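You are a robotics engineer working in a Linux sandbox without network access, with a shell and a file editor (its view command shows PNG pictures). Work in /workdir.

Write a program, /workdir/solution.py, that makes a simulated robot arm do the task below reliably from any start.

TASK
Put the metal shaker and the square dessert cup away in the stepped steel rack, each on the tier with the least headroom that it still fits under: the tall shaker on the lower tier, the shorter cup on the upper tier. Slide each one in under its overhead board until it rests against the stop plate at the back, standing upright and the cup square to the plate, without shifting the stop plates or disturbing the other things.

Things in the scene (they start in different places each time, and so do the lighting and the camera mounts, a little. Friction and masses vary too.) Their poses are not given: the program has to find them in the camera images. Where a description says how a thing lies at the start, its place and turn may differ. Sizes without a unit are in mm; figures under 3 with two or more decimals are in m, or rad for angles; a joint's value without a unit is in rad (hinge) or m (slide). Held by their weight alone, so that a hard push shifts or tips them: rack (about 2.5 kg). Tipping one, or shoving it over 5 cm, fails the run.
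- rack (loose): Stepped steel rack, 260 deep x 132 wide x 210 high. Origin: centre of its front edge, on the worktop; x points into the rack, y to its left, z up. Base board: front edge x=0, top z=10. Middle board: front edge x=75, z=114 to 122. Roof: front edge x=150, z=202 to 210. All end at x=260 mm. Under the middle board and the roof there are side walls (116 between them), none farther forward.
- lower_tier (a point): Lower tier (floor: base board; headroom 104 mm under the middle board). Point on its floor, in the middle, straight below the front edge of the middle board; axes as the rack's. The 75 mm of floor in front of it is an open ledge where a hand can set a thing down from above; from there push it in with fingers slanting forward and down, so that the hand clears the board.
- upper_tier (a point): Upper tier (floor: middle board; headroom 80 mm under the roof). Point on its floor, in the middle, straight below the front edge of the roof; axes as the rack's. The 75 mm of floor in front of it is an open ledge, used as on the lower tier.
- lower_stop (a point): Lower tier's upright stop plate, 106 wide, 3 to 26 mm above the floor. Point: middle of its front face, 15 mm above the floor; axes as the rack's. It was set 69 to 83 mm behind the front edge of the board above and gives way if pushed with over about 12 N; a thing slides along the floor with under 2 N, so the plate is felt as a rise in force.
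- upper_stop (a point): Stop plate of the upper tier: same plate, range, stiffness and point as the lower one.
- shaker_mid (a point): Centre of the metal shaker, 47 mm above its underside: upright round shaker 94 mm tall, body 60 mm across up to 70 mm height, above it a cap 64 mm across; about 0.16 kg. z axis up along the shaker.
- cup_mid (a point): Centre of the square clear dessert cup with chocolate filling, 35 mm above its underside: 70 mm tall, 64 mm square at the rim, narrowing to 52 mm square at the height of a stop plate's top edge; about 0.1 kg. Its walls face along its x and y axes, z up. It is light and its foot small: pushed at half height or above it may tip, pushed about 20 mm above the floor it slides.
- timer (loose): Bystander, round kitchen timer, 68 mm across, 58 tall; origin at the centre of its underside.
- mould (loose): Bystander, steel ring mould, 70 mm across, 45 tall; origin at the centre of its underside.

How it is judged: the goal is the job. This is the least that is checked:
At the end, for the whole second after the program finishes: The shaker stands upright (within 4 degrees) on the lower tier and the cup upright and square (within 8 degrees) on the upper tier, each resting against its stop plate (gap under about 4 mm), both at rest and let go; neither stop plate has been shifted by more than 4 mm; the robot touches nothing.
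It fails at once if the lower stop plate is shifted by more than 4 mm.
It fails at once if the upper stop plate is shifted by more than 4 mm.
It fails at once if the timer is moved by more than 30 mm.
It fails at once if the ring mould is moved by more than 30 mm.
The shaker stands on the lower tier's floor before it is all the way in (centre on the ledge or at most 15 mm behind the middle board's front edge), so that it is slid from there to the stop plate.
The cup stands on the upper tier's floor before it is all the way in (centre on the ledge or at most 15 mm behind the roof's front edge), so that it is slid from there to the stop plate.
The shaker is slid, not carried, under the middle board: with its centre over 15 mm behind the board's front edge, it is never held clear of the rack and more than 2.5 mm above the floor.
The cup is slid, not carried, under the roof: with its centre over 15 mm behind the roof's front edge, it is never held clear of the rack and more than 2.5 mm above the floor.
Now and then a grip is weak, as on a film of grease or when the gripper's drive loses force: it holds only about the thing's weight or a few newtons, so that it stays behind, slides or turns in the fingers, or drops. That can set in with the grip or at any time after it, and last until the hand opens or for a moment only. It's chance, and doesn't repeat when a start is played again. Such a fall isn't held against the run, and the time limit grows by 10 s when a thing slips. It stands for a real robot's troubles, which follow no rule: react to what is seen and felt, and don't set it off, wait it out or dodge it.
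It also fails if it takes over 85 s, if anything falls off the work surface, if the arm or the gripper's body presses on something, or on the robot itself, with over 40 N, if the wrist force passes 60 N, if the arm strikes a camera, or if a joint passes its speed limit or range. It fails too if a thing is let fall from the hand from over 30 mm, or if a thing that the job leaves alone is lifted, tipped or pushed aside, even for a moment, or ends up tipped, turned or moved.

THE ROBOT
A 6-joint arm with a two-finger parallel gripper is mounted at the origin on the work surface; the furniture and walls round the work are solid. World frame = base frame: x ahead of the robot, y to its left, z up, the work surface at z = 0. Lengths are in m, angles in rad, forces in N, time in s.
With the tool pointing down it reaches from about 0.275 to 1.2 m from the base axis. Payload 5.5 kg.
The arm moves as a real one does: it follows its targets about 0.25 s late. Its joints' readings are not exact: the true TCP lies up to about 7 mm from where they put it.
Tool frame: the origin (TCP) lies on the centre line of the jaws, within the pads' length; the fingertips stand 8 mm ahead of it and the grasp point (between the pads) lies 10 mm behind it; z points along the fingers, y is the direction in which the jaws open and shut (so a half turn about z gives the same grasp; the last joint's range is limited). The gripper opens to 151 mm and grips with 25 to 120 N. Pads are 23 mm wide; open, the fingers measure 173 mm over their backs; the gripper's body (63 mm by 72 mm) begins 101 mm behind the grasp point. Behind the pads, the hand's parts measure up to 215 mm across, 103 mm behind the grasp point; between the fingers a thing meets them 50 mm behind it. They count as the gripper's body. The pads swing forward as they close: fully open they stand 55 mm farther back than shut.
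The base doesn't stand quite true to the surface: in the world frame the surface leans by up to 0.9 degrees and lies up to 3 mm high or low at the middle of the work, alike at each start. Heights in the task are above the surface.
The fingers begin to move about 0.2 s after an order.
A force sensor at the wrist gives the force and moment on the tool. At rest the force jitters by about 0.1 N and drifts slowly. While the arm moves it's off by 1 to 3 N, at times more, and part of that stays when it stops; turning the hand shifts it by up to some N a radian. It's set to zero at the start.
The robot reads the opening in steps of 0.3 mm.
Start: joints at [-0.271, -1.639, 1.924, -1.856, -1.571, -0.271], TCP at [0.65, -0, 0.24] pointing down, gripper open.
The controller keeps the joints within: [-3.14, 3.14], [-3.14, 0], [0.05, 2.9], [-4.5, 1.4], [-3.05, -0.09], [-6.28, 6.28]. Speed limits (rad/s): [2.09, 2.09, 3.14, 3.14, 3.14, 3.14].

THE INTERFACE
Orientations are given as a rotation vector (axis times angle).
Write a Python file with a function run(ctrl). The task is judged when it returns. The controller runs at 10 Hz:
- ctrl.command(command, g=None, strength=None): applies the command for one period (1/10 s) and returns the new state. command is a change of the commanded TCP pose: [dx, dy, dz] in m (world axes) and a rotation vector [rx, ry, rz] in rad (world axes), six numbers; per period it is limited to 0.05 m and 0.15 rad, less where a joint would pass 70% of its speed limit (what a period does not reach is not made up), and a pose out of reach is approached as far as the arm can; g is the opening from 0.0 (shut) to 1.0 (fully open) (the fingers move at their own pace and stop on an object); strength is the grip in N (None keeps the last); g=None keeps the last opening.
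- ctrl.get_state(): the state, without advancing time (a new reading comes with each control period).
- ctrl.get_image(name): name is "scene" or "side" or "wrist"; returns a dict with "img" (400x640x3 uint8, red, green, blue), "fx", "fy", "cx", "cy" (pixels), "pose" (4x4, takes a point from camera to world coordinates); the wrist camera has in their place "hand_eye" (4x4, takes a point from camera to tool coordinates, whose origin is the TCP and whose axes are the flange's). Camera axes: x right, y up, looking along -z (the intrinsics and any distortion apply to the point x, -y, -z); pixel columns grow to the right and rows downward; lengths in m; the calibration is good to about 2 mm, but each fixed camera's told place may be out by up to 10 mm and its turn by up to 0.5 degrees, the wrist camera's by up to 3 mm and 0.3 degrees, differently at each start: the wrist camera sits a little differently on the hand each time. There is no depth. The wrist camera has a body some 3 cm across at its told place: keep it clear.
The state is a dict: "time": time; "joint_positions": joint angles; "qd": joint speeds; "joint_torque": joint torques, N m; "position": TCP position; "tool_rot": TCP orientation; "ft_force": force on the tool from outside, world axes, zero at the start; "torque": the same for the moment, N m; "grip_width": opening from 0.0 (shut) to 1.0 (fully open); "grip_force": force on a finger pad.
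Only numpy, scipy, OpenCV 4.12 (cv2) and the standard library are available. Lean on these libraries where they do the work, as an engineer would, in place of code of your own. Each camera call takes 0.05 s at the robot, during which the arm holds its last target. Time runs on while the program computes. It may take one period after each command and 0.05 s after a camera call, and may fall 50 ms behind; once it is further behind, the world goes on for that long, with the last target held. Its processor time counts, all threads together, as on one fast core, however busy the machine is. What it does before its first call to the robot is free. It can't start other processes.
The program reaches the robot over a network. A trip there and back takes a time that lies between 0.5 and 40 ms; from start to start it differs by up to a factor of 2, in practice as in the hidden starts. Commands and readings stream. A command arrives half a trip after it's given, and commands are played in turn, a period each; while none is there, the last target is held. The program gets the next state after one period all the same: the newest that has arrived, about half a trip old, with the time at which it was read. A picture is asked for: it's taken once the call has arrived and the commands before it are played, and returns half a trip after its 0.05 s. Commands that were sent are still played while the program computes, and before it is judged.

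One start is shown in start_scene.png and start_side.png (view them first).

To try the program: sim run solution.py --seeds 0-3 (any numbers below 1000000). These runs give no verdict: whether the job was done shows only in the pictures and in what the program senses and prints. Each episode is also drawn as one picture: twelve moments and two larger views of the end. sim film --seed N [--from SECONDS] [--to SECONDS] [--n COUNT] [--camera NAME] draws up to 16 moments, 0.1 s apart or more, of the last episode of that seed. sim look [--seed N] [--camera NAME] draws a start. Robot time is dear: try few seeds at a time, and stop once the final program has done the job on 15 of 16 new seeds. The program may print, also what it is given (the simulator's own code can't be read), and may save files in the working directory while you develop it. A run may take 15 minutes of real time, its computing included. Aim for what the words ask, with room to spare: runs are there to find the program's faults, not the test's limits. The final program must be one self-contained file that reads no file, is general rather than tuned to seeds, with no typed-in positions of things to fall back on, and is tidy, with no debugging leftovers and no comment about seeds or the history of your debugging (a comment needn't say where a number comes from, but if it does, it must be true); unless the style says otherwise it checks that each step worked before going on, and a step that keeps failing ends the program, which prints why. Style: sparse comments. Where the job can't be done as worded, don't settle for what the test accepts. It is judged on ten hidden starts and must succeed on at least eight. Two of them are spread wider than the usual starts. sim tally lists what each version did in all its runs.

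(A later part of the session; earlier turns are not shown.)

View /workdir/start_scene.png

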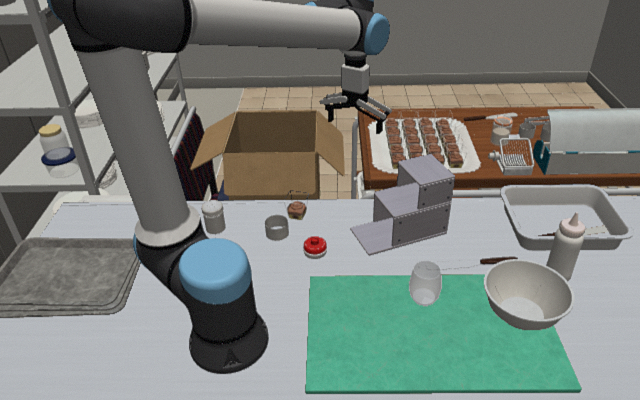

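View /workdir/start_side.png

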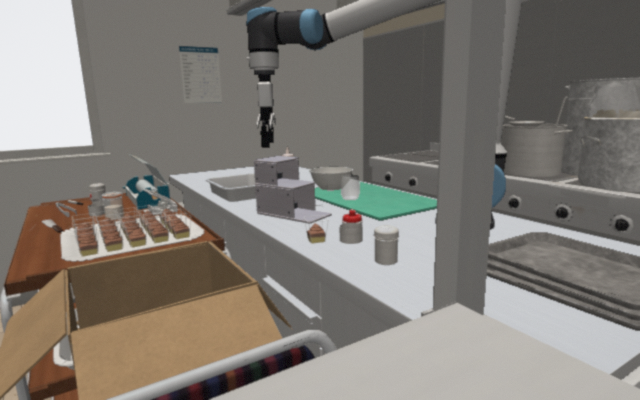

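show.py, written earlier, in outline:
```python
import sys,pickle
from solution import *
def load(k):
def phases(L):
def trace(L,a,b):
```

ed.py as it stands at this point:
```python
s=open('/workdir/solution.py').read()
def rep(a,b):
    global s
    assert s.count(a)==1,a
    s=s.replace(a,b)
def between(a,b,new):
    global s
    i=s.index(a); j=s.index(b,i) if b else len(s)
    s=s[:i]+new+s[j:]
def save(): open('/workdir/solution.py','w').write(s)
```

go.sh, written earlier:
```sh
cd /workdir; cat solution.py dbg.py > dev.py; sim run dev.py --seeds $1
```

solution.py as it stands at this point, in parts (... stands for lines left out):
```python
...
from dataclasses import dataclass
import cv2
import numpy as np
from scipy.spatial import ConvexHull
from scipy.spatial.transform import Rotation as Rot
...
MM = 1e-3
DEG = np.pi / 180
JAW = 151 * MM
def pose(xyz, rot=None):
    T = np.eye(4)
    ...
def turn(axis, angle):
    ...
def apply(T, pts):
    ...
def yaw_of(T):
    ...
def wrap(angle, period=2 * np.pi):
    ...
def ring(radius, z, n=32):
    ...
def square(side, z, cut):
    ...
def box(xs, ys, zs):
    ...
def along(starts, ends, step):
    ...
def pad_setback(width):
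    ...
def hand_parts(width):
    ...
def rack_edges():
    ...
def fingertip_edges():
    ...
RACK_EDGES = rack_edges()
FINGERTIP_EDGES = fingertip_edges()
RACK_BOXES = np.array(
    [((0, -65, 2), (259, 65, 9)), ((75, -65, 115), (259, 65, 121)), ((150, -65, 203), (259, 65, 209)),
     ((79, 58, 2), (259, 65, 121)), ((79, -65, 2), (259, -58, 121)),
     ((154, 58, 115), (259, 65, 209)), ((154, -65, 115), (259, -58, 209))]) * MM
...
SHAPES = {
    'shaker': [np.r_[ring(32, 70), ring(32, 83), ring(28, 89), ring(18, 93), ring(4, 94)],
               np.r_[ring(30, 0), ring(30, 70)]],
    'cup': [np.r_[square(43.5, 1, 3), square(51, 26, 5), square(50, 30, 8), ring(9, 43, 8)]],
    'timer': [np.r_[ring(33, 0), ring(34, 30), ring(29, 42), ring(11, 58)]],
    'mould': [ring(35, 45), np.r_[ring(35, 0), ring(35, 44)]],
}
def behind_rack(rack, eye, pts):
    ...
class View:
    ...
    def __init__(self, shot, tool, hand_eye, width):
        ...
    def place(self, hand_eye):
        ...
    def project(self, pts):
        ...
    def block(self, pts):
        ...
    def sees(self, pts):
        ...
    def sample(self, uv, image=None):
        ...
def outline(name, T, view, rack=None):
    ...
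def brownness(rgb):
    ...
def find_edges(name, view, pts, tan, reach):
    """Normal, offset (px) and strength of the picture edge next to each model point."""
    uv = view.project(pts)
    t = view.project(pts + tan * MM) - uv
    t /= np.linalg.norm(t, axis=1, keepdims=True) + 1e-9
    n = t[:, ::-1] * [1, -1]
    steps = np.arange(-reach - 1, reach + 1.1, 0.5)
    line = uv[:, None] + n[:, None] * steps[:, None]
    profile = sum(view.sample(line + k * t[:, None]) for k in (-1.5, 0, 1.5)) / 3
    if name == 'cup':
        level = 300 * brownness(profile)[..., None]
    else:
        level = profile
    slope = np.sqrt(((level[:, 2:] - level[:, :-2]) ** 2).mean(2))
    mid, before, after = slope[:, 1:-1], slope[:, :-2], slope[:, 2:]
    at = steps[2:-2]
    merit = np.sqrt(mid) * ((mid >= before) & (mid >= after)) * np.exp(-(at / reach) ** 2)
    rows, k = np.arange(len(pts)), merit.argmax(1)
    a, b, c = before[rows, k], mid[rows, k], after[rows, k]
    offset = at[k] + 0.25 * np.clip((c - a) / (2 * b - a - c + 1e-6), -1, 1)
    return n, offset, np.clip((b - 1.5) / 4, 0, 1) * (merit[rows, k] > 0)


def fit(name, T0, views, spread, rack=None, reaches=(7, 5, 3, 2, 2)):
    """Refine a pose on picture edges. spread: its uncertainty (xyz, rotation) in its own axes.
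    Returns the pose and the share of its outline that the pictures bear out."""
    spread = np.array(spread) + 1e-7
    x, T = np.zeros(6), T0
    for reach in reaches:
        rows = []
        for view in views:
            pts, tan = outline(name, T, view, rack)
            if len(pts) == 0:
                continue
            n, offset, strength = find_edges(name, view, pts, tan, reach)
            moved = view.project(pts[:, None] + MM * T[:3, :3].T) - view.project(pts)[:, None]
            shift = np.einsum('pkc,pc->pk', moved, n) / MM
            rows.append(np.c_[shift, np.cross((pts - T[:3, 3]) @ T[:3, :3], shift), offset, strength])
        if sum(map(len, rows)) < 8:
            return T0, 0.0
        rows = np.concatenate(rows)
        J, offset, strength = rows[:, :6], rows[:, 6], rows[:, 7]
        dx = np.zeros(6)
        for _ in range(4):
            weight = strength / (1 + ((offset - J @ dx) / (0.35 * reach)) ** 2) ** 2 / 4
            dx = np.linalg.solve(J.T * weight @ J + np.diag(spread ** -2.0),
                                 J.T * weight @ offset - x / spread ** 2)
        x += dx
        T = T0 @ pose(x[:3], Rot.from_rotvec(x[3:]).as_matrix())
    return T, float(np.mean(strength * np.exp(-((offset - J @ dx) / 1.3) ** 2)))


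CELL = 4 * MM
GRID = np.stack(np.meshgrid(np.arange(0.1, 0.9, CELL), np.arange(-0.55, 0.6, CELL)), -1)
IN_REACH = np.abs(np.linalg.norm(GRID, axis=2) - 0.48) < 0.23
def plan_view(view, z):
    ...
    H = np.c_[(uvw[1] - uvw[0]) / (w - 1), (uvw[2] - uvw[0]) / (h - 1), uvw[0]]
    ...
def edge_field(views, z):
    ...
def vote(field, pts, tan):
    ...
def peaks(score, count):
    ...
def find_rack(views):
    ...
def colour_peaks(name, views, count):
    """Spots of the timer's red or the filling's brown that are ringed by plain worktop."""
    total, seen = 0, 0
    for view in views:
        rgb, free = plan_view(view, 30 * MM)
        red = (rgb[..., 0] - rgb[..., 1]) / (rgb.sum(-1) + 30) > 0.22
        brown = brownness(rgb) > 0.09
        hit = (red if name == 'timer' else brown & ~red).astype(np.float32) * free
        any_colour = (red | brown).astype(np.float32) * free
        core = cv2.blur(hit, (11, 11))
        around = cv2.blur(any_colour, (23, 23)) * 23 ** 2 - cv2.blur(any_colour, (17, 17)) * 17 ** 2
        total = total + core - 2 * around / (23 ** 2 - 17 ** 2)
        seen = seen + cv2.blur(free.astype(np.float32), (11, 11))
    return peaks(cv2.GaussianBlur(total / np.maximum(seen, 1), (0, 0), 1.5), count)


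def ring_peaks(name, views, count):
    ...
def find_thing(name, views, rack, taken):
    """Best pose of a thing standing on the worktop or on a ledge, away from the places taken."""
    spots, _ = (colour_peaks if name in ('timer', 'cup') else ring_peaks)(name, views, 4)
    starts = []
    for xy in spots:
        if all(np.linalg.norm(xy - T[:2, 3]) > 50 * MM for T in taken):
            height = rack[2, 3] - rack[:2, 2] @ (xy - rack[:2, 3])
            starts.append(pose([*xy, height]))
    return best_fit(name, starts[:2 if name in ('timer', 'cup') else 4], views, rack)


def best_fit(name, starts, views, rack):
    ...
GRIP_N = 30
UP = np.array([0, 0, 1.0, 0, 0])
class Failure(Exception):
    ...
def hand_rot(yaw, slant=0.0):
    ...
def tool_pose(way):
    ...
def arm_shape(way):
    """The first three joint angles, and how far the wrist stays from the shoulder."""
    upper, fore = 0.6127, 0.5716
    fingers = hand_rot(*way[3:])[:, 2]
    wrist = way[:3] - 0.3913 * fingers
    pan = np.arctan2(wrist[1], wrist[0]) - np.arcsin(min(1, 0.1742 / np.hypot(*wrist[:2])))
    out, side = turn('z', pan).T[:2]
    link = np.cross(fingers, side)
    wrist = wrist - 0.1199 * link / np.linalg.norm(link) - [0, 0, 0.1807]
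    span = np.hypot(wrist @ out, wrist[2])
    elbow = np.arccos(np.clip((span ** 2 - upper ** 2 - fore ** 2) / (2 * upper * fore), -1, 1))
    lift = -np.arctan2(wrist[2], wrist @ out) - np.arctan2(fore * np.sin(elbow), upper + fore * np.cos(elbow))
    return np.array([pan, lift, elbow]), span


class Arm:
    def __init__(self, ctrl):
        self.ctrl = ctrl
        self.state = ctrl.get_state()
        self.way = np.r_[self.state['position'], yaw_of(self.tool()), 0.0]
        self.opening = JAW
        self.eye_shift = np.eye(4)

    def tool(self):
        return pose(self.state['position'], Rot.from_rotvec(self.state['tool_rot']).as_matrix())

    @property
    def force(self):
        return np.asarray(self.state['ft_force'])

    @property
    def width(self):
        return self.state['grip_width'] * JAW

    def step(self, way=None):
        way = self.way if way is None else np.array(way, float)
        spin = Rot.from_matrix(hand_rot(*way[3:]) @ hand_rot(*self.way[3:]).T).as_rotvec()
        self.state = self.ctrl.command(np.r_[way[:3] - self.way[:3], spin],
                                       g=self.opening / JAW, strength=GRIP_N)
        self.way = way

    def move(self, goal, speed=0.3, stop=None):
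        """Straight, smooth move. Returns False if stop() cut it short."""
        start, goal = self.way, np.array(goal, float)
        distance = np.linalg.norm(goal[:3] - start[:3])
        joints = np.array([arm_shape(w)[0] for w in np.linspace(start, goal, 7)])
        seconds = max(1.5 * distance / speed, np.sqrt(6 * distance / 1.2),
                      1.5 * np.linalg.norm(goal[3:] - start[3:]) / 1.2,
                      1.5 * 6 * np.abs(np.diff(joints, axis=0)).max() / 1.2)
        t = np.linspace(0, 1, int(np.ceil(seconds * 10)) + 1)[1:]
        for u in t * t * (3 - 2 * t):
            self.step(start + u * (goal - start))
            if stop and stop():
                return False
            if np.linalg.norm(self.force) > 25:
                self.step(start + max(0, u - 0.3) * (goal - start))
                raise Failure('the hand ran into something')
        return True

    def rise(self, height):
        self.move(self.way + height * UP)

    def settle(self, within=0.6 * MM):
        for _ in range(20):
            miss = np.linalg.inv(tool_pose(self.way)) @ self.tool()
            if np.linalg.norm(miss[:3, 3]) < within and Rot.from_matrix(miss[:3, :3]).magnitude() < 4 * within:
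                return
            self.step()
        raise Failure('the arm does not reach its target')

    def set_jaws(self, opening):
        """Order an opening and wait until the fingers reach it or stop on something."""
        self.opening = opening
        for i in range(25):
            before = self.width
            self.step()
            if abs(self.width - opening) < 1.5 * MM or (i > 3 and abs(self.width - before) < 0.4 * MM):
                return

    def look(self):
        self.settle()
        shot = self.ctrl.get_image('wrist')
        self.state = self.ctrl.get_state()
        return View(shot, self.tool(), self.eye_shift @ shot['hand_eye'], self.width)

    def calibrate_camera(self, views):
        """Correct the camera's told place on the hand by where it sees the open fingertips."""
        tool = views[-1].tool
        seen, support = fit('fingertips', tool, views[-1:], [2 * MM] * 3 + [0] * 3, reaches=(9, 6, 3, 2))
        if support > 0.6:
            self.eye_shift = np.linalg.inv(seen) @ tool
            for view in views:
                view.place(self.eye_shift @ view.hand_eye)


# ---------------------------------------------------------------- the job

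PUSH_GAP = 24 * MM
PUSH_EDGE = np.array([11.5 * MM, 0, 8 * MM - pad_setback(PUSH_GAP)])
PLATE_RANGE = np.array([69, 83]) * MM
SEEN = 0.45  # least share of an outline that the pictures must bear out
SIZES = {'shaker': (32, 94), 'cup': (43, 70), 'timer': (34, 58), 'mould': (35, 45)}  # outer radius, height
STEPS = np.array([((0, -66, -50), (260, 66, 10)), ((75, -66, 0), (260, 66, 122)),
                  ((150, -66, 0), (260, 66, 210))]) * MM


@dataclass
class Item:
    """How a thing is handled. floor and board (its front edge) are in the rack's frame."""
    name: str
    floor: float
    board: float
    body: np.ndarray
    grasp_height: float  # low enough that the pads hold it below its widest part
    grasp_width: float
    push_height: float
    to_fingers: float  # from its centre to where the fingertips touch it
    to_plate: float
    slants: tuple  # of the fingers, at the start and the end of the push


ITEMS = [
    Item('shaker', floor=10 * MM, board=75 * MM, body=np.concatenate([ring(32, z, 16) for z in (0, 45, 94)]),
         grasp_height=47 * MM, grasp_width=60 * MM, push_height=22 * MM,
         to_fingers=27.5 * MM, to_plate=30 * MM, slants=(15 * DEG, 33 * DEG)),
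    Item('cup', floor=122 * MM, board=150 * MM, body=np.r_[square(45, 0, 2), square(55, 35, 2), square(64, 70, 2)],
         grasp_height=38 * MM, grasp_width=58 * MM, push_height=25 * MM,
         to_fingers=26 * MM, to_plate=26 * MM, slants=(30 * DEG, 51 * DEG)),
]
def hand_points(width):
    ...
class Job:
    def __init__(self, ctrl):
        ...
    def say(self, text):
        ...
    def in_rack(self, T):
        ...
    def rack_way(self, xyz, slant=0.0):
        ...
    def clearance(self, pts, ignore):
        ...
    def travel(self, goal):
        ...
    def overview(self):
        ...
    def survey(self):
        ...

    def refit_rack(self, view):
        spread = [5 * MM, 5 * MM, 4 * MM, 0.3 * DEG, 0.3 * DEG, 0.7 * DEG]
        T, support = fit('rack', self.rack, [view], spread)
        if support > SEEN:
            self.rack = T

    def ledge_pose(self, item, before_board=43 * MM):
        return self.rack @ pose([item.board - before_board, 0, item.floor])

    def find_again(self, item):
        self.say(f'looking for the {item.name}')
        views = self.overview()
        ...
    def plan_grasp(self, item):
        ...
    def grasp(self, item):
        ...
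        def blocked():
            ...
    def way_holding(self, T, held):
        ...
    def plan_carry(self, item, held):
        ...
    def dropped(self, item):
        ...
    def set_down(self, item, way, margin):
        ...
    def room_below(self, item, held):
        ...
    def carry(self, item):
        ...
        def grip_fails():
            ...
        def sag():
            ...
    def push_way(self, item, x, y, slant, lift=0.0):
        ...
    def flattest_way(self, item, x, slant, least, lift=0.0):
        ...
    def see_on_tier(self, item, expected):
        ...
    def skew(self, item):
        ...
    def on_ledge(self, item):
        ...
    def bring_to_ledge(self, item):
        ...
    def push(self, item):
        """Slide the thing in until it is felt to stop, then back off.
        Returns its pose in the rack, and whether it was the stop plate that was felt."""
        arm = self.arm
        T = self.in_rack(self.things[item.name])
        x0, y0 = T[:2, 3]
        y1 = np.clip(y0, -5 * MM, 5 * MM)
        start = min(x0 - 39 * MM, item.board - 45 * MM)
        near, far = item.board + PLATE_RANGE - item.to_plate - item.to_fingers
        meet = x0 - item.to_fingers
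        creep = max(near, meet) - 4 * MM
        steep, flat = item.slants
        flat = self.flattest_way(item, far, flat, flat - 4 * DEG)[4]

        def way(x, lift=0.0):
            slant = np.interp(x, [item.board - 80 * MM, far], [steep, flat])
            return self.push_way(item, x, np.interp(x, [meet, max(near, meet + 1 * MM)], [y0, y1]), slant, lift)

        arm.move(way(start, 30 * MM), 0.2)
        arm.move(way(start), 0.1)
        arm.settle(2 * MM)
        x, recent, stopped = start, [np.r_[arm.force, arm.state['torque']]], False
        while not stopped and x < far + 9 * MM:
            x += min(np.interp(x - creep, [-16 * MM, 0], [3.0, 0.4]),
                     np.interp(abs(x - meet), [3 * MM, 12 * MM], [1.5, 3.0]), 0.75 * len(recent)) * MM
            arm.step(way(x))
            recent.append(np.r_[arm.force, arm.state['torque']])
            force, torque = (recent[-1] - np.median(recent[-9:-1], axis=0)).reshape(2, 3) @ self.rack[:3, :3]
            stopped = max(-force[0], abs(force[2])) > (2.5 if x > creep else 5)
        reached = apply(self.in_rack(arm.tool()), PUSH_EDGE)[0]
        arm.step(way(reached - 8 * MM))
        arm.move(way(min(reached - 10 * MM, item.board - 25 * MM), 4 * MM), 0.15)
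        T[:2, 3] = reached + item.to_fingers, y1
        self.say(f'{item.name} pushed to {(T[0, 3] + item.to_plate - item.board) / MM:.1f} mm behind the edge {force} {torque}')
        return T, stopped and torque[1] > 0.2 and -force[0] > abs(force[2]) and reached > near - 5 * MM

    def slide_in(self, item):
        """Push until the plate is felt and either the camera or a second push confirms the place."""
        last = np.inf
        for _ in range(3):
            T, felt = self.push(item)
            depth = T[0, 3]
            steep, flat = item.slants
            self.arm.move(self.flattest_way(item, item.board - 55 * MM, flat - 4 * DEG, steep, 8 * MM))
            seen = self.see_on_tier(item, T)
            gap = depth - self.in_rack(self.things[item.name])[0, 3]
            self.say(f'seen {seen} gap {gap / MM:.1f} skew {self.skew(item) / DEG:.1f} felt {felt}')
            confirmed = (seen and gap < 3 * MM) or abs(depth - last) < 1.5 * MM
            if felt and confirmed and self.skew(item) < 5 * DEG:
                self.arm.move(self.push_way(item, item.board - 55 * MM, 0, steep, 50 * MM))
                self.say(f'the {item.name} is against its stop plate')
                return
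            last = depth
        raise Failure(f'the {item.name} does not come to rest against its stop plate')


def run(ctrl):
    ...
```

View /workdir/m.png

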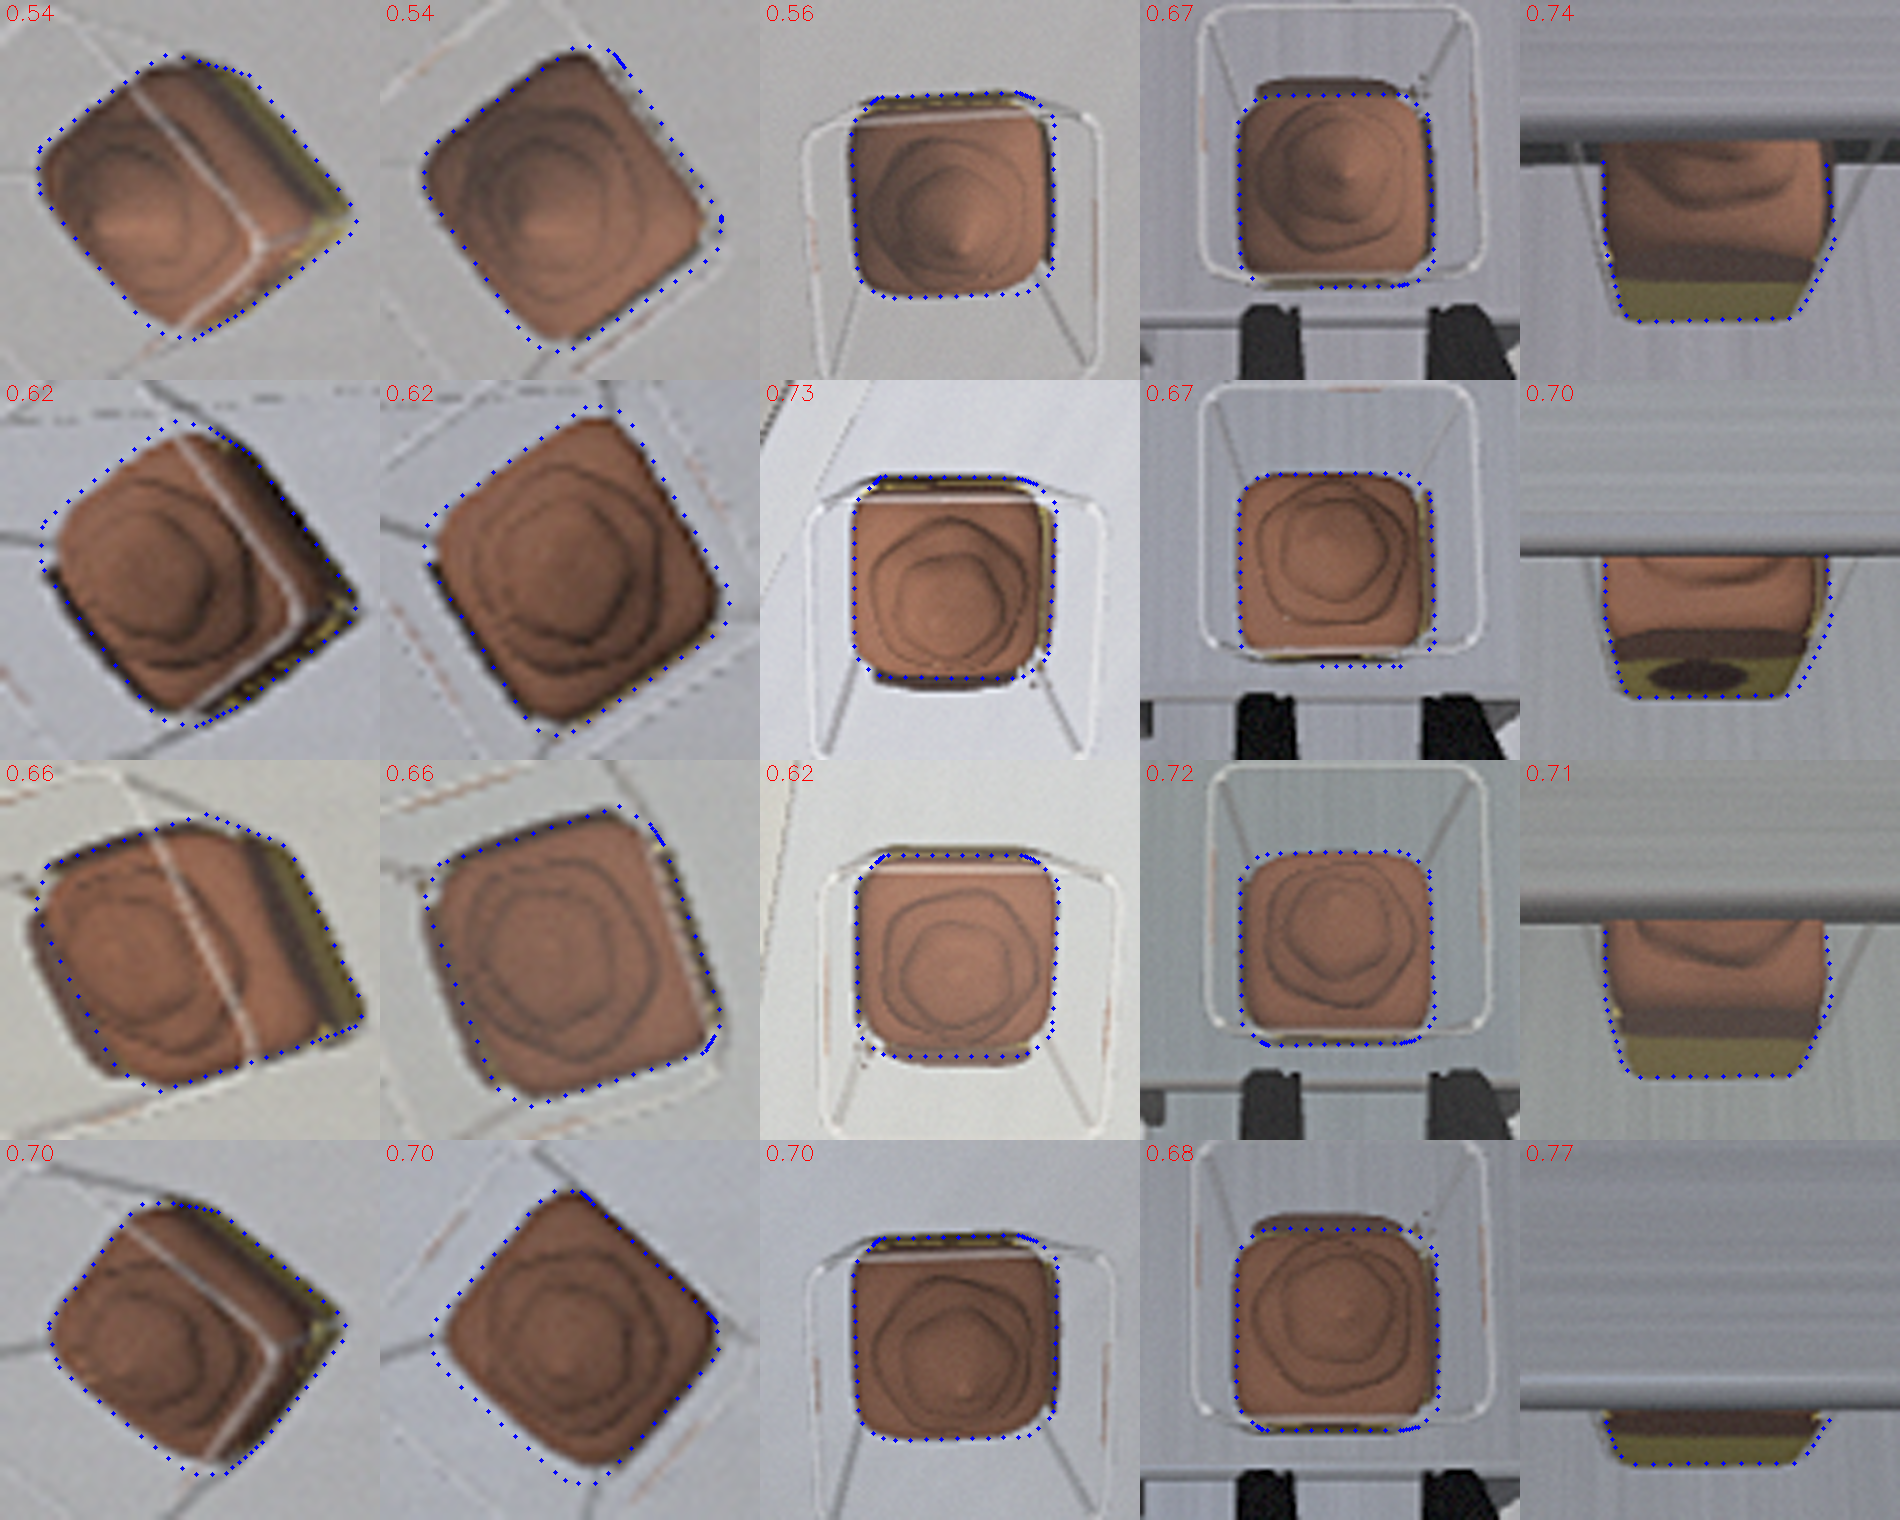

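```bash
cd /workdir; cat > t11.py <<'E'
from show import *
for i in range(30):
    out=[]
    for cam,(y0,y1,x0,x1) in (('scene',(195,265,200,360)),('wrist',(150,310,130,420))):
        im=cv2.GaussianBlur(cv2.imread(f'looks/{cam}_{i}.png')[:,:,::-1].astype('f4'),(0,0),.7)[y0:y1,x0:x1]
        b=brownness(im); m=cv2.erode(((b>.07)&(im[...,0]>70)).astype('u1'),np.ones((3,3)))
        n,lab,st,c=cv2.connectedComponentsWithStats(m)
        for k in range(1,n):
            if 60<st[k,4]<2500:
                p=np.median(im[lab==k],0); out.append(f'{cam[0]}[b {brownness(p):.2f} r {(p[0]-p[1])/(p.sum()+30):.2f} h {(p[1]-p[2])/(p[0]-p[2]):.2f}]')
        out.append(f'tbl {np.median(b):.3f}')
    print(i,*out)
E
python3 t11.py
python3 - <<'E'
import sys; sys.path.insert(0,'/workdir')
import os; os.chdir('/workdir')
from ed import *
rep('''    if name == 'cup':
        level = 300 * brownness(profile)[..., None]
    else:
        level = profile
    slope = np.sqrt(((level[:, 2:] - level[:, :-2]) ** 2).mean(2))
''','''    if name == 'cup':
        profile = np.dstack([profile, 400 * brownness(profile)])
    slope = np.sqrt(((profile[:, 2:] - profile[:, :-2]) ** 2).mean(2))
''')
rep('''    return T, float(np.mean(strength * np.exp(-((offset - J @ dx) / 1.3) ** 2)))''','''    slack = 1.8 if name == 'cup' else 1.3
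    return T, float(np.mean(strength * np.exp(-((offset - J @ dx) / slack) ** 2)))''')
save()
E
cat > t12.py <<'E'
from show import *
for k in sys.argv[1:]:
  L=load(k); V=[View(sh,tool,L['views'][-1][2],w) for sh,tool,he,w,_ in L['views']]
  for n,T0,T,s,vs,rack,who in L['fits']:
    if n=='cup':
        T2,s2=fit(n,T0,[V[i] for i in vs],[.008,.008,.002,0,0,.2],rack,(10,7,4,2,2)); print(k,who,vs,round(s,2),round(s2,2),(T2-T)[:3,3]/MM,round((yaw_of(T2)-yaw_of(T))/DEG,1))
E
python3 t12.py 38815 70529 79404
```

```text
0 s[b 0.13 r 0.08 h 0.35] s[b 0.32 r 0.31 h 0.02] tbl 0.002 tbl -0.007
1 s[b 0.19 r 0.12 h 0.39] s[b 0.15 r 0.06 h 0.58] s[b 0.50 r 0.49 h 0.04] tbl 0.032 tbl 0.011
2 s[b 0.16 r 0.08 h 0.49] s[b 0.49 r 0.48 h 0.02] tbl 0.007 w[b 0.17 r 0.11 h 0.31] w[b 0.53 r 0.52 h 0.01] tbl -0.008
3 s[b 0.17 r 0.10 h 0.39] s[b 0.49 r 0.48 h 0.03] tbl 0.003 w[b 0.17 r 0.11 h 0.32] tbl 0.001
4 s[b 0.15 r 0.10 h 0.31] s[b 0.35 r 0.35 h 0.01] tbl -0.010 tbl -0.009
5 s[b 0.18 r 0.08 h 0.55] s[b 0.07 r 0.02 h 0.68] s[b 0.17 r 0.12 h 0.33] s[b 0.51 r 0.50 h 0.01] tbl -0.017 tbl -0.016
6 s[b 0.13 r 0.06 h 0.57] s[b 0.15 r 0.09 h 0.37] s[b 0.13 r 0.06 h 0.56] s[b 0.37 r 0.36 h 0.02] tbl -0.002 w[b 0.16 r 0.12 h 0.29] tbl -0.008
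7 s[b 0.15 r 0.07 h 0.55] s[b 0.16 r 0.10 h 0.35] s[b 0.39 r 0.38 h 0.01] tbl -0.002 w[b 0.17 r 0.12 h 0.30] tbl -0.006
8 s[b 0.15 r 0.07 h 0.54] s[b 0.36 r 0.36 h 0.02] s[b 0.16 r 0.10 h 0.35] tbl -0.005 w[b 0.19 r 0.13 h 0.34] tbl -0.018
9 s[b 0.17 r 0.12 h 0.34] s[b 0.49 r 0.48 h 0.01] tbl -0.008 w[b 0.12 r 0.09 h 0.24] w[b 0.12 r 0.09 h 0.26] tbl -0.010
10 s[b 0.16 r 0.09 h 0.40] s[b 0.33 r 0.32 h 0.04] tbl 0.024 w[b 0.18 r 0.12 h 0.34] tbl 0.011
11 s[b 0.17 r 0.11 h 0.34] s[b 0.49 r 0.48 h 0.02] tbl 0.003 w[b 0.17 r 0.12 h 0.29] tbl 0.004
12 s[b 0.15 r 0.10 h 0.34] s[b 0.48 r 0.48 h 0.02] tbl -0.003 w[b 0.16 r 0.11 h 0.31] tbl -0.009
13 s[b 0.17 r 0.11 h 0.36] s[b 0.50 r 0.49 h 0.01] tbl -0.009 w[b 0.15 r 0.10 h 0.29] tbl -0.010
14 s[b 0.13 r 0.05 h 0.57] s[b 0.14 r 0.08 h 0.39] s[b 0.31 r 0.30 h 0.04] tbl 0.009 w[b 0.14 r 0.10 h 0.30] tbl -0.003
15 s[b 0.17 r 0.11 h 0.37] s[b 0.50 r 0.49 h 0.01] tbl -0.010 w[b 0.13 r 0.10 h 0.27] tbl -0.010
16 s[b 0.18 r 0.12 h 0.32] s[b 0.48 r 0.47 h 0.01] tbl -0.012 w[b 0.13 r 0.09 h 0.28] tbl -0.010
17 s[b 0.20 r 0.12 h 0.40] s[b 0.50 r 0.48 h 0.03] tbl 0.021 w[b 0.19 r 0.12 h 0.35] tbl -0.013
18 s[b 0.13 r 0.06 h 0.53] s[b 0.09 r 0.04 h 0.54] s[b 0.28 r 0.26 h 0.08] tbl 0.022 tbl 0.010
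19 s[b 0.16 r 0.07 h 0.57] s[b 0.08 r 0.03 h 0.60] s[b 0.50 r 0.49 h 0.03] tbl 0.011 w[b 0.14 r 0.10 h 0.29] tbl -0.013
20 s[b 0.15 r 0.06 h 0.58] s[b 0.16 r 0.10 h 0.37] s[b 0.49 r 0.48 h 0.02] tbl 0.006 tbl 0.002
21 s[b 0.17 r 0.11 h 0.34] s[b 0.50 r 0.50 h 0.02] tbl -0.001 w[b 0.16 r 0.11 h 0.31] tbl -0.009
22 s[b 0.14 r 0.10 h 0.33] s[b 0.33 r 0.33 h 0.00] tbl -0.013 tbl -0.015
23 s[b 0.16 r 0.10 h 0.37] s[b 0.39 r 0.37 h 0.04] tbl 0.030 w[b 0.17 r 0.11 h 0.38] tbl 0.022
24 s[b 0.15 r 0.06 h 0.57] s[b 0.17 r 0.12 h 0.33] s[b 0.49 r 0.48 h 0.02] tbl -0.008 w[b 0.17 r 0.12 h 0.30] tbl -0.007
25 s[b 0.16 r 0.07 h 0.55] s[b 0.48 r 0.47 h 0.02] tbl -0.012 w[b 0.16 r 0.11 h 0.29] tbl -0.019
26 s[b 0.17 r 0.11 h 0.33] s[b 0.50 r 0.49 h 0.01] tbl -0.004 tbl -0.007
27 s[b 0.18 r 0.11 h 0.38] s[b 0.49 r 0.48 h 0.02] tbl 0.002 w[b 0.53 r 0.52 h 0.01] tbl -0.008
28 s[b 0.13 r 0.08 h 0.41] s[b 0.33 r 0.33 h 0.01] tbl -0.004 tbl -0.007
29 s[b 0.16 r 0.07 h 0.56] s[b 0.18 r 0.12 h 0.36] s[b 0.50 r 0.49 h 0.02] tbl 0.017 w[b 0.18 r 0.12 h 0.32] tbl -0.008
38815 best_fit [1, 2] 0.39 0.67 [0.33 0.75 0.32] -2.3
38815 best_fit [1, 2] 0.5 0.83 [0.04 0.69 0.05] 2.9
38815 best_fit [1, 2] 0.54 0.82 [-0.08  0.52 -0.18] 3.3
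38815 best_fit [1, 2] 0.18 0.27 [-0.41 -0.6   0.12] -3.2
38815 best_fit [1, 2] 0.07 0.69 [ 9.18  4.64 -0.01] -1.7
38815 best_fit [1, 2] 0.14 0.26 [-1.46 -2.86  0.01] -0.3
38815 grasp [7] 0.56 0.87 [0.73 0.28 0.34] 0.8
38815 see_on_tier [9] 0.67 0.78 [ 0.14 -1.45 -0.11] -5.4
38815 see_on_tier [10] 0.74 0.86 [ 0.2   0.52 -0.12] 0.7
70529 best_fit [1, 2] 0.51 0.6 [ 1.27 -0.81  0.54] 6.8
70529 best_fit [1, 2] 0.59 0.78 [-0.33  0.02  0.58] 2.3
70529 best_fit [1, 2] 0.62 0.82 [-1.53 -0.31  0.19] 0.1
70529 best_fit [1, 2] 0.19 0.53 [10.41  5.02 -0.12] 13.9
70529 best_fit [1, 2] 0.1 0.7 [10.13  2.06  0.2 ] 6.6
70529 best_fit [1, 2] 0.18 0.25 [-4.1  1.  -0. ] -3.6
70529 grasp [8] 0.73 0.9 [ 0.71 -0.55  0.34] 0.7
70529 see_on_tier [10] 0.67 0.85 [ 0.54 -0.32 -0.12] 0.0
70529 see_on_tier [11] 0.7 0.78 [-0.51  0.53 -0.16] -0.2
70529 see_on_tier [12] 0.69 0.78 [-0.28  0.72 -0.09] 0.8
79404 best_fit [1, 2] 0.3 0.59 [ 3.89  2.33 -0.01] 0.0
79404 best_fit [1, 2] 0.66 0.82 [ 0.26 -1.01  0.56] -3.3
79404 best_fit [1, 2] 0.62 0.78 [ 0.01 -0.49  0.64] -0.7
79404 best_fit [1, 2] 0.22 0.36 [-0.03  0.76 -0.14] 2.1
79404 best_fit [1, 2] 0.16 0.67 [14.39 10.43  0.29] -0.1
79404 best_fit [1, 2] 0.21 0.35 [0.01 0.41 0.04] -2.2
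79404 grasp [7] 0.62 0.9 [ 2.36 -1.75  0.16] -1.2
79404 see_on_tier [9] 0.72 0.89 [-0.22  0.65  0.15] -1.0
79404 see_on_tier [10] 0.71 0.85 [-0.23  0.74 -0.2 ] 0.8
```

```bash
cd /workdir; python3 - <<'E'
from ed import *
rep("profile = np.dstack([profile, 400 * brownness(profile)])","profile = 400 * brownness(profile)[..., None]")
rep("slack = 1.8 if","slack = 2.0 if")
rep('''        red = (rgb[..., 0] - rgb[..., 1]) / (rgb.sum(-1) + 30) > 0.22
        brown = brownness(rgb) > 0.09
        hit = (red if name == 'timer' else brown & ~red).astype(np.float32) * free
        any_colour = (red | brown).astype(np.float32) * free
''','''        warm = brownness(rgb) > 0.07
        red = rgb[..., 1] - rgb[..., 2] < 0.15 * (rgb[..., 0] - rgb[..., 2])
        hit = (warm & (red == (name == 'timer'))).astype(np.float32) * free
        any_colour = warm.astype(np.float32) * free
''')
rep('''    spots, _ = (colour_peaks if name in ('timer', 'cup') else ring_peaks)(name, views, 4)
    starts = []
    for xy in spots:
''','''    spots, scores = (colour_peaks if name in ('timer', 'cup') else ring_peaks)(name, views, 5)
    starts = []
    for xy in spots[scores > 0.3]:
''')
rep("starts[:2 if name in ('timer', 'cup') else 4]","starts")
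rep("gap < 3 * MM)","abs(gap) < 6 * MM)")
rep("gap = depth - self.in_rack(self.things[item.name])[0, 3]","gap = depth - self.in_rack(self.things[item.name])[0, 3]")
rep("start = min(x0 - 39 * MM, item.board - 45 * MM)","start = min(x0 - item.stand_off, item.board - 45 * MM)")
rep("    to_plate: float\n","    to_plate: float\n    stand_off: float  # from its centre to where the fingertips come down\n")
rep("to_plate=30 * MM, ","to_plate=30 * MM, stand_off=35 * MM, ")
rep("to_plate=26 * MM, ","to_plate=26 * MM, stand_off=39 * MM, ")
rep("before_board=43 * MM","before_board=41 * MM")
rep('''        def way(x, lift=0.0):
            slant = np.interp(x, [item.board - 80 * MM, far], [steep, flat])
            return self.push_way(item, x, np.interp(x, [meet, max(near, meet + 1 * MM)], [y0, y1]), slant, lift)

        arm.move(way(start, 30 * MM), 0.2)
        arm.move(way(start), 0.1)
''','''        def way(x, lift=0.0):
            """A lift at the start, to pass over a close bystander, fades out over the first 25 mm."""
            y = np.interp(x, [meet, max(near, meet + 1 * MM)], [y0, y1])
            slant = np.interp(x, [item.board - 80 * MM, far], [steep, flat])
            return self.push_way(item, x, y, slant, np.interp(x, [start, start + 25 * MM], [lift, 0]))

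        hand = hand_points(PUSH_GAP)
        for lift in np.array([0, 8, 16]) * MM:
            room = self.clearance(apply(tool_pose(way(start, lift)), hand), item.name)
            if room > 6 * MM:
                break
        if room < -3 * MM:
            raise Failure(f'no room for the fingers behind the {item.name}')
        arm.move(way(start, 35 * MM), 0.2)
        arm.move(way(start, lift), 0.1)
''')
rep("            arm.step(way(x))\n","            arm.step(way(x, lift))\n")
rep('''        arm.move(way(min(reached - 10 * MM, item.board - 25 * MM), 4 * MM), 0.15)
''','''        arm.move(way(min(reached - 10 * MM, item.board - 25 * MM)) + 4 * MM * UP, 0.15)
''')
rep("behind the edge {force} {torque}'","behind the edge {force} {torque} room {room / MM:.0f} lift {lift}'")
save()
E
python3 t12.py 38815 70529 79404 | grep -v "0\.[0-3][0-9]* \["; cat > t13.py <<'E'
from show import *
for k in sys.argv[1:]:
  L=load(k); V=[View(sh,tool,L['views'][-1][2],w) for sh,tool,he,w,_ in L['views'][:3]]
  print(k,*[f"{n} {(colour_peaks if n in('cup','timer') else ring_peaks)(n,V[1:],3)[1]}" for n in ('timer','cup','mould','shaker')])
E
python3 t13.py 38815 70529 79404 40555; bash go.sh 13-14;  bash go.sh 27; bash go.sh 18
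```

```text
38815 best_fit [1, 2] 0.39 0.47 [ 0.35 -0.27  0.53] 3.7
38815 best_fit [1, 2] 0.5 0.53 [-0.09  0.61  0.31] -6.1
38815 best_fit [1, 2] 0.54 0.66 [ 0.08 -0.1   0.19] 0.4
38815 best_fit [1, 2] 0.07 0.62 [10.11  5.3   0.12] -1.5
38815 grasp [7] 0.56 0.67 [-0.01  0.05 -0.01] 0.2
38815 see_on_tier [9] 0.67 0.78 [ 0.01 -0.04 -0.13] -0.0
38815 see_on_tier [10] 0.74 0.81 [ 0.13 -0.07 -0.19] 0.1
70529 best_fit [1, 2] 0.51 0.54 [ 0.71 -0.31  0.52] 7.1
70529 best_fit [1, 2] 0.59 0.64 [-0.01 -0.13  0.64] -2.6
70529 best_fit [1, 2] 0.62 0.73 [ 0.05 -0.09  0.27] 0.3
70529 best_fit [1, 2] 0.1 0.49 [10.49  6.41  0.11] 6.1
70529 grasp [8] 0.73 0.82 [-0.01  0.03 -0.01] 0.0
70529 see_on_tier [10] 0.67 0.77 [ 0.01 -0.05 -0.05] 0.2
70529 see_on_tier [11] 0.7 0.73 [ 0.05 -0.06 -0.16] 0.1
70529 see_on_tier [12] 0.69 0.73 [ 0.01 -0.07 -0.12] -0.1
79404 best_fit [1, 2] 0.66 0.79 [0.03 0.03 0.33] -1.1
79404 best_fit [1, 2] 0.62 0.74 [ 0.24 -0.33  0.35] 2.2
79404 grasp [7] 0.62 0.75 [ 0.02  0.01 -0.04] -0.0
79404 see_on_tier [9] 0.72 0.82 [ 0.08 -0.04 -0.33] -0.2
79404 see_on_tier [10] 0.71 0.83 [ 0.09 -0.18 -0.24] 0.4
38815 timer [0.79 0.   0.  ] cup [0.82 0.35 0.18] mould [1.49 1.43 0.99] shaker [1.08 0.99 0.8 ]
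70529 timer [0.81 0.   0.  ] cup [0.82 0.36 0.17] mould [1.72 1.45 1.19] shaker [1.19 1.12 0.87]
79404 timer [0.82 0.   0.  ] cup [0.82 0.36 0.16] mould [1.63 1.43 1.25] shaker [1.36 1.03 0.82]
40555 timer [0.83 0.   0.  ] cup [0.85 0.37 0.17] mould [1.7  1.66 1.29] shaker [1.19 0.97 0.93]
seed 13: ran (55.21 s, 0.41 s of it while the program computed)
  peaks (forces smoothed over 0.04 s; joint_speed as a share of its limit): {'wrist_N': 12.7, 'joint_speed': 0.45}
  printed:
     13.8 s  shaker set down, +1.9 mm from the expected height
     25.3 s  shaker pushed to 75.3 mm behind the edge [-4.7  -0.02  2.41] [-0.04  1.1  -0.04] room 22 lift 0.0
     26.4 s  seen True gap 1.8 skew 0.0 felt True
     26.9 s  the shaker is against its stop plate
     37.2 s  cup set down, +2.8 mm from the expected height
     51.6 s  cup pushed to 85.4 mm behind the edge [-5.5   0.07  1.4 ] [-0.03  0.88 -0.05] room 22 lift 0.0
     52.7 s  seen True gap 1.1 skew 0.7 felt True
     53.2 s  the cup is against its stop plate
     53.9 s  both things are stowed
    log 20335
seed 14: ran (57.99 s, 0.42 s of it while the program computed)
  peaks (forces smoothed over 0.04 s; joint_speed as a share of its limit): {'wrist_N': 11.91, 'joint_speed': 0.44}
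  printed:
     15.6 s  shaker set down, +1.0 mm from the expected height
     28.8 s  shaker pushed to 82.8 mm behind the edge [-4.87 -0.07  1.7 ] [-0.01  1.04  0.  ] room 21 lift 0.0
     29.9 s  seen True gap 0.9 skew 0.0 felt True
     30.4 s  the shaker is against its stop plate
     41.4 s  cup set down, +0.2 mm from the expected height
     54.4 s  cup pushed to 80.5 mm behind the edge [-2.65 -0.04  0.37] [-0.03  0.43 -0.03] room 22 lift 0.0
     55.5 s  seen True gap 2.0 skew 2.6 felt True
     56.0 s  the cup is against its stop plate
     56.7 s  both things are stowed
    log 66664
seed 13 drawn, picture: /workdir/pics/film_10_13.png
seed 14 drawn, picture: /workdir/pics/film_10_14.png
2 run
seed 27: ran (58.73 s, 0.26 s of it while the program computed)
  peaks (forces smoothed over 0.04 s; joint_speed as a share of its limit): {'wrist_N': 10.57, 'joint_speed': 0.44}
  printed:
     13.8 s  shaker set down, +1.8 mm from the expected height
     28.0 s  shaker pushed to 86.7 mm behind the edge [-4.    0.21  1.52] [-0.01  0.94 -0.  ] room 14 lift 0.0
     29.0 s  seen True gap 0.8 skew 0.0 felt True
     29.5 s  the shaker is against its stop plate
     41.6 s  cup set down, +1.0 mm from the expected height
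     55.1 s  cup pushed to 82.3 mm behind the edge [-3.75  0.36  1.84] [-0.02  0.53 -0.02] room 24 lift 0.0
     56.2 s  seen True gap 0.9 skew 1.5 felt True
     56.7 s  the cup is against its stop plate
     57.4 s  both things are stowed
    log 18473
seed 27 drawn, picture: /workdir/pics/film_11_27.png
1 run
seed 18: ran (58.68 s, 0.34 s of it while the program computed)
  peaks (forces smoothed over 0.04 s; joint_speed as a share of its limit): {'wrist_N': 12.33, 'joint_speed': 0.53}
  printed:
     12.9 s  shaker set down, +0.5 mm from the expected height
     28.0 s  shaker pushed to 90.6 mm behind the edge [-3.71  0.03  1.31] [-0.02  0.87 -0.01] room 21 lift 0.0
     29.0 s  seen True gap 4.6 skew 0.0 felt True
     29.5 s  the shaker is against its stop plate
     41.4 s  cup set down, +2.3 mm from the expected height
     55.2 s  cup pushed to 83.4 mm behind the edge [-5.28 -0.2   2.12] [-0.05  0.56 -0.07] room 23 lift 0.0
     56.3 s  seen True gap 4.4 skew 0.6 felt True
     56.8 s  the cup is against its stop plate
     57.4 s  both things are stowed
    log 83079
seed 18 drawn, picture: /workdir/pics/film_12_18.png
1 run
```

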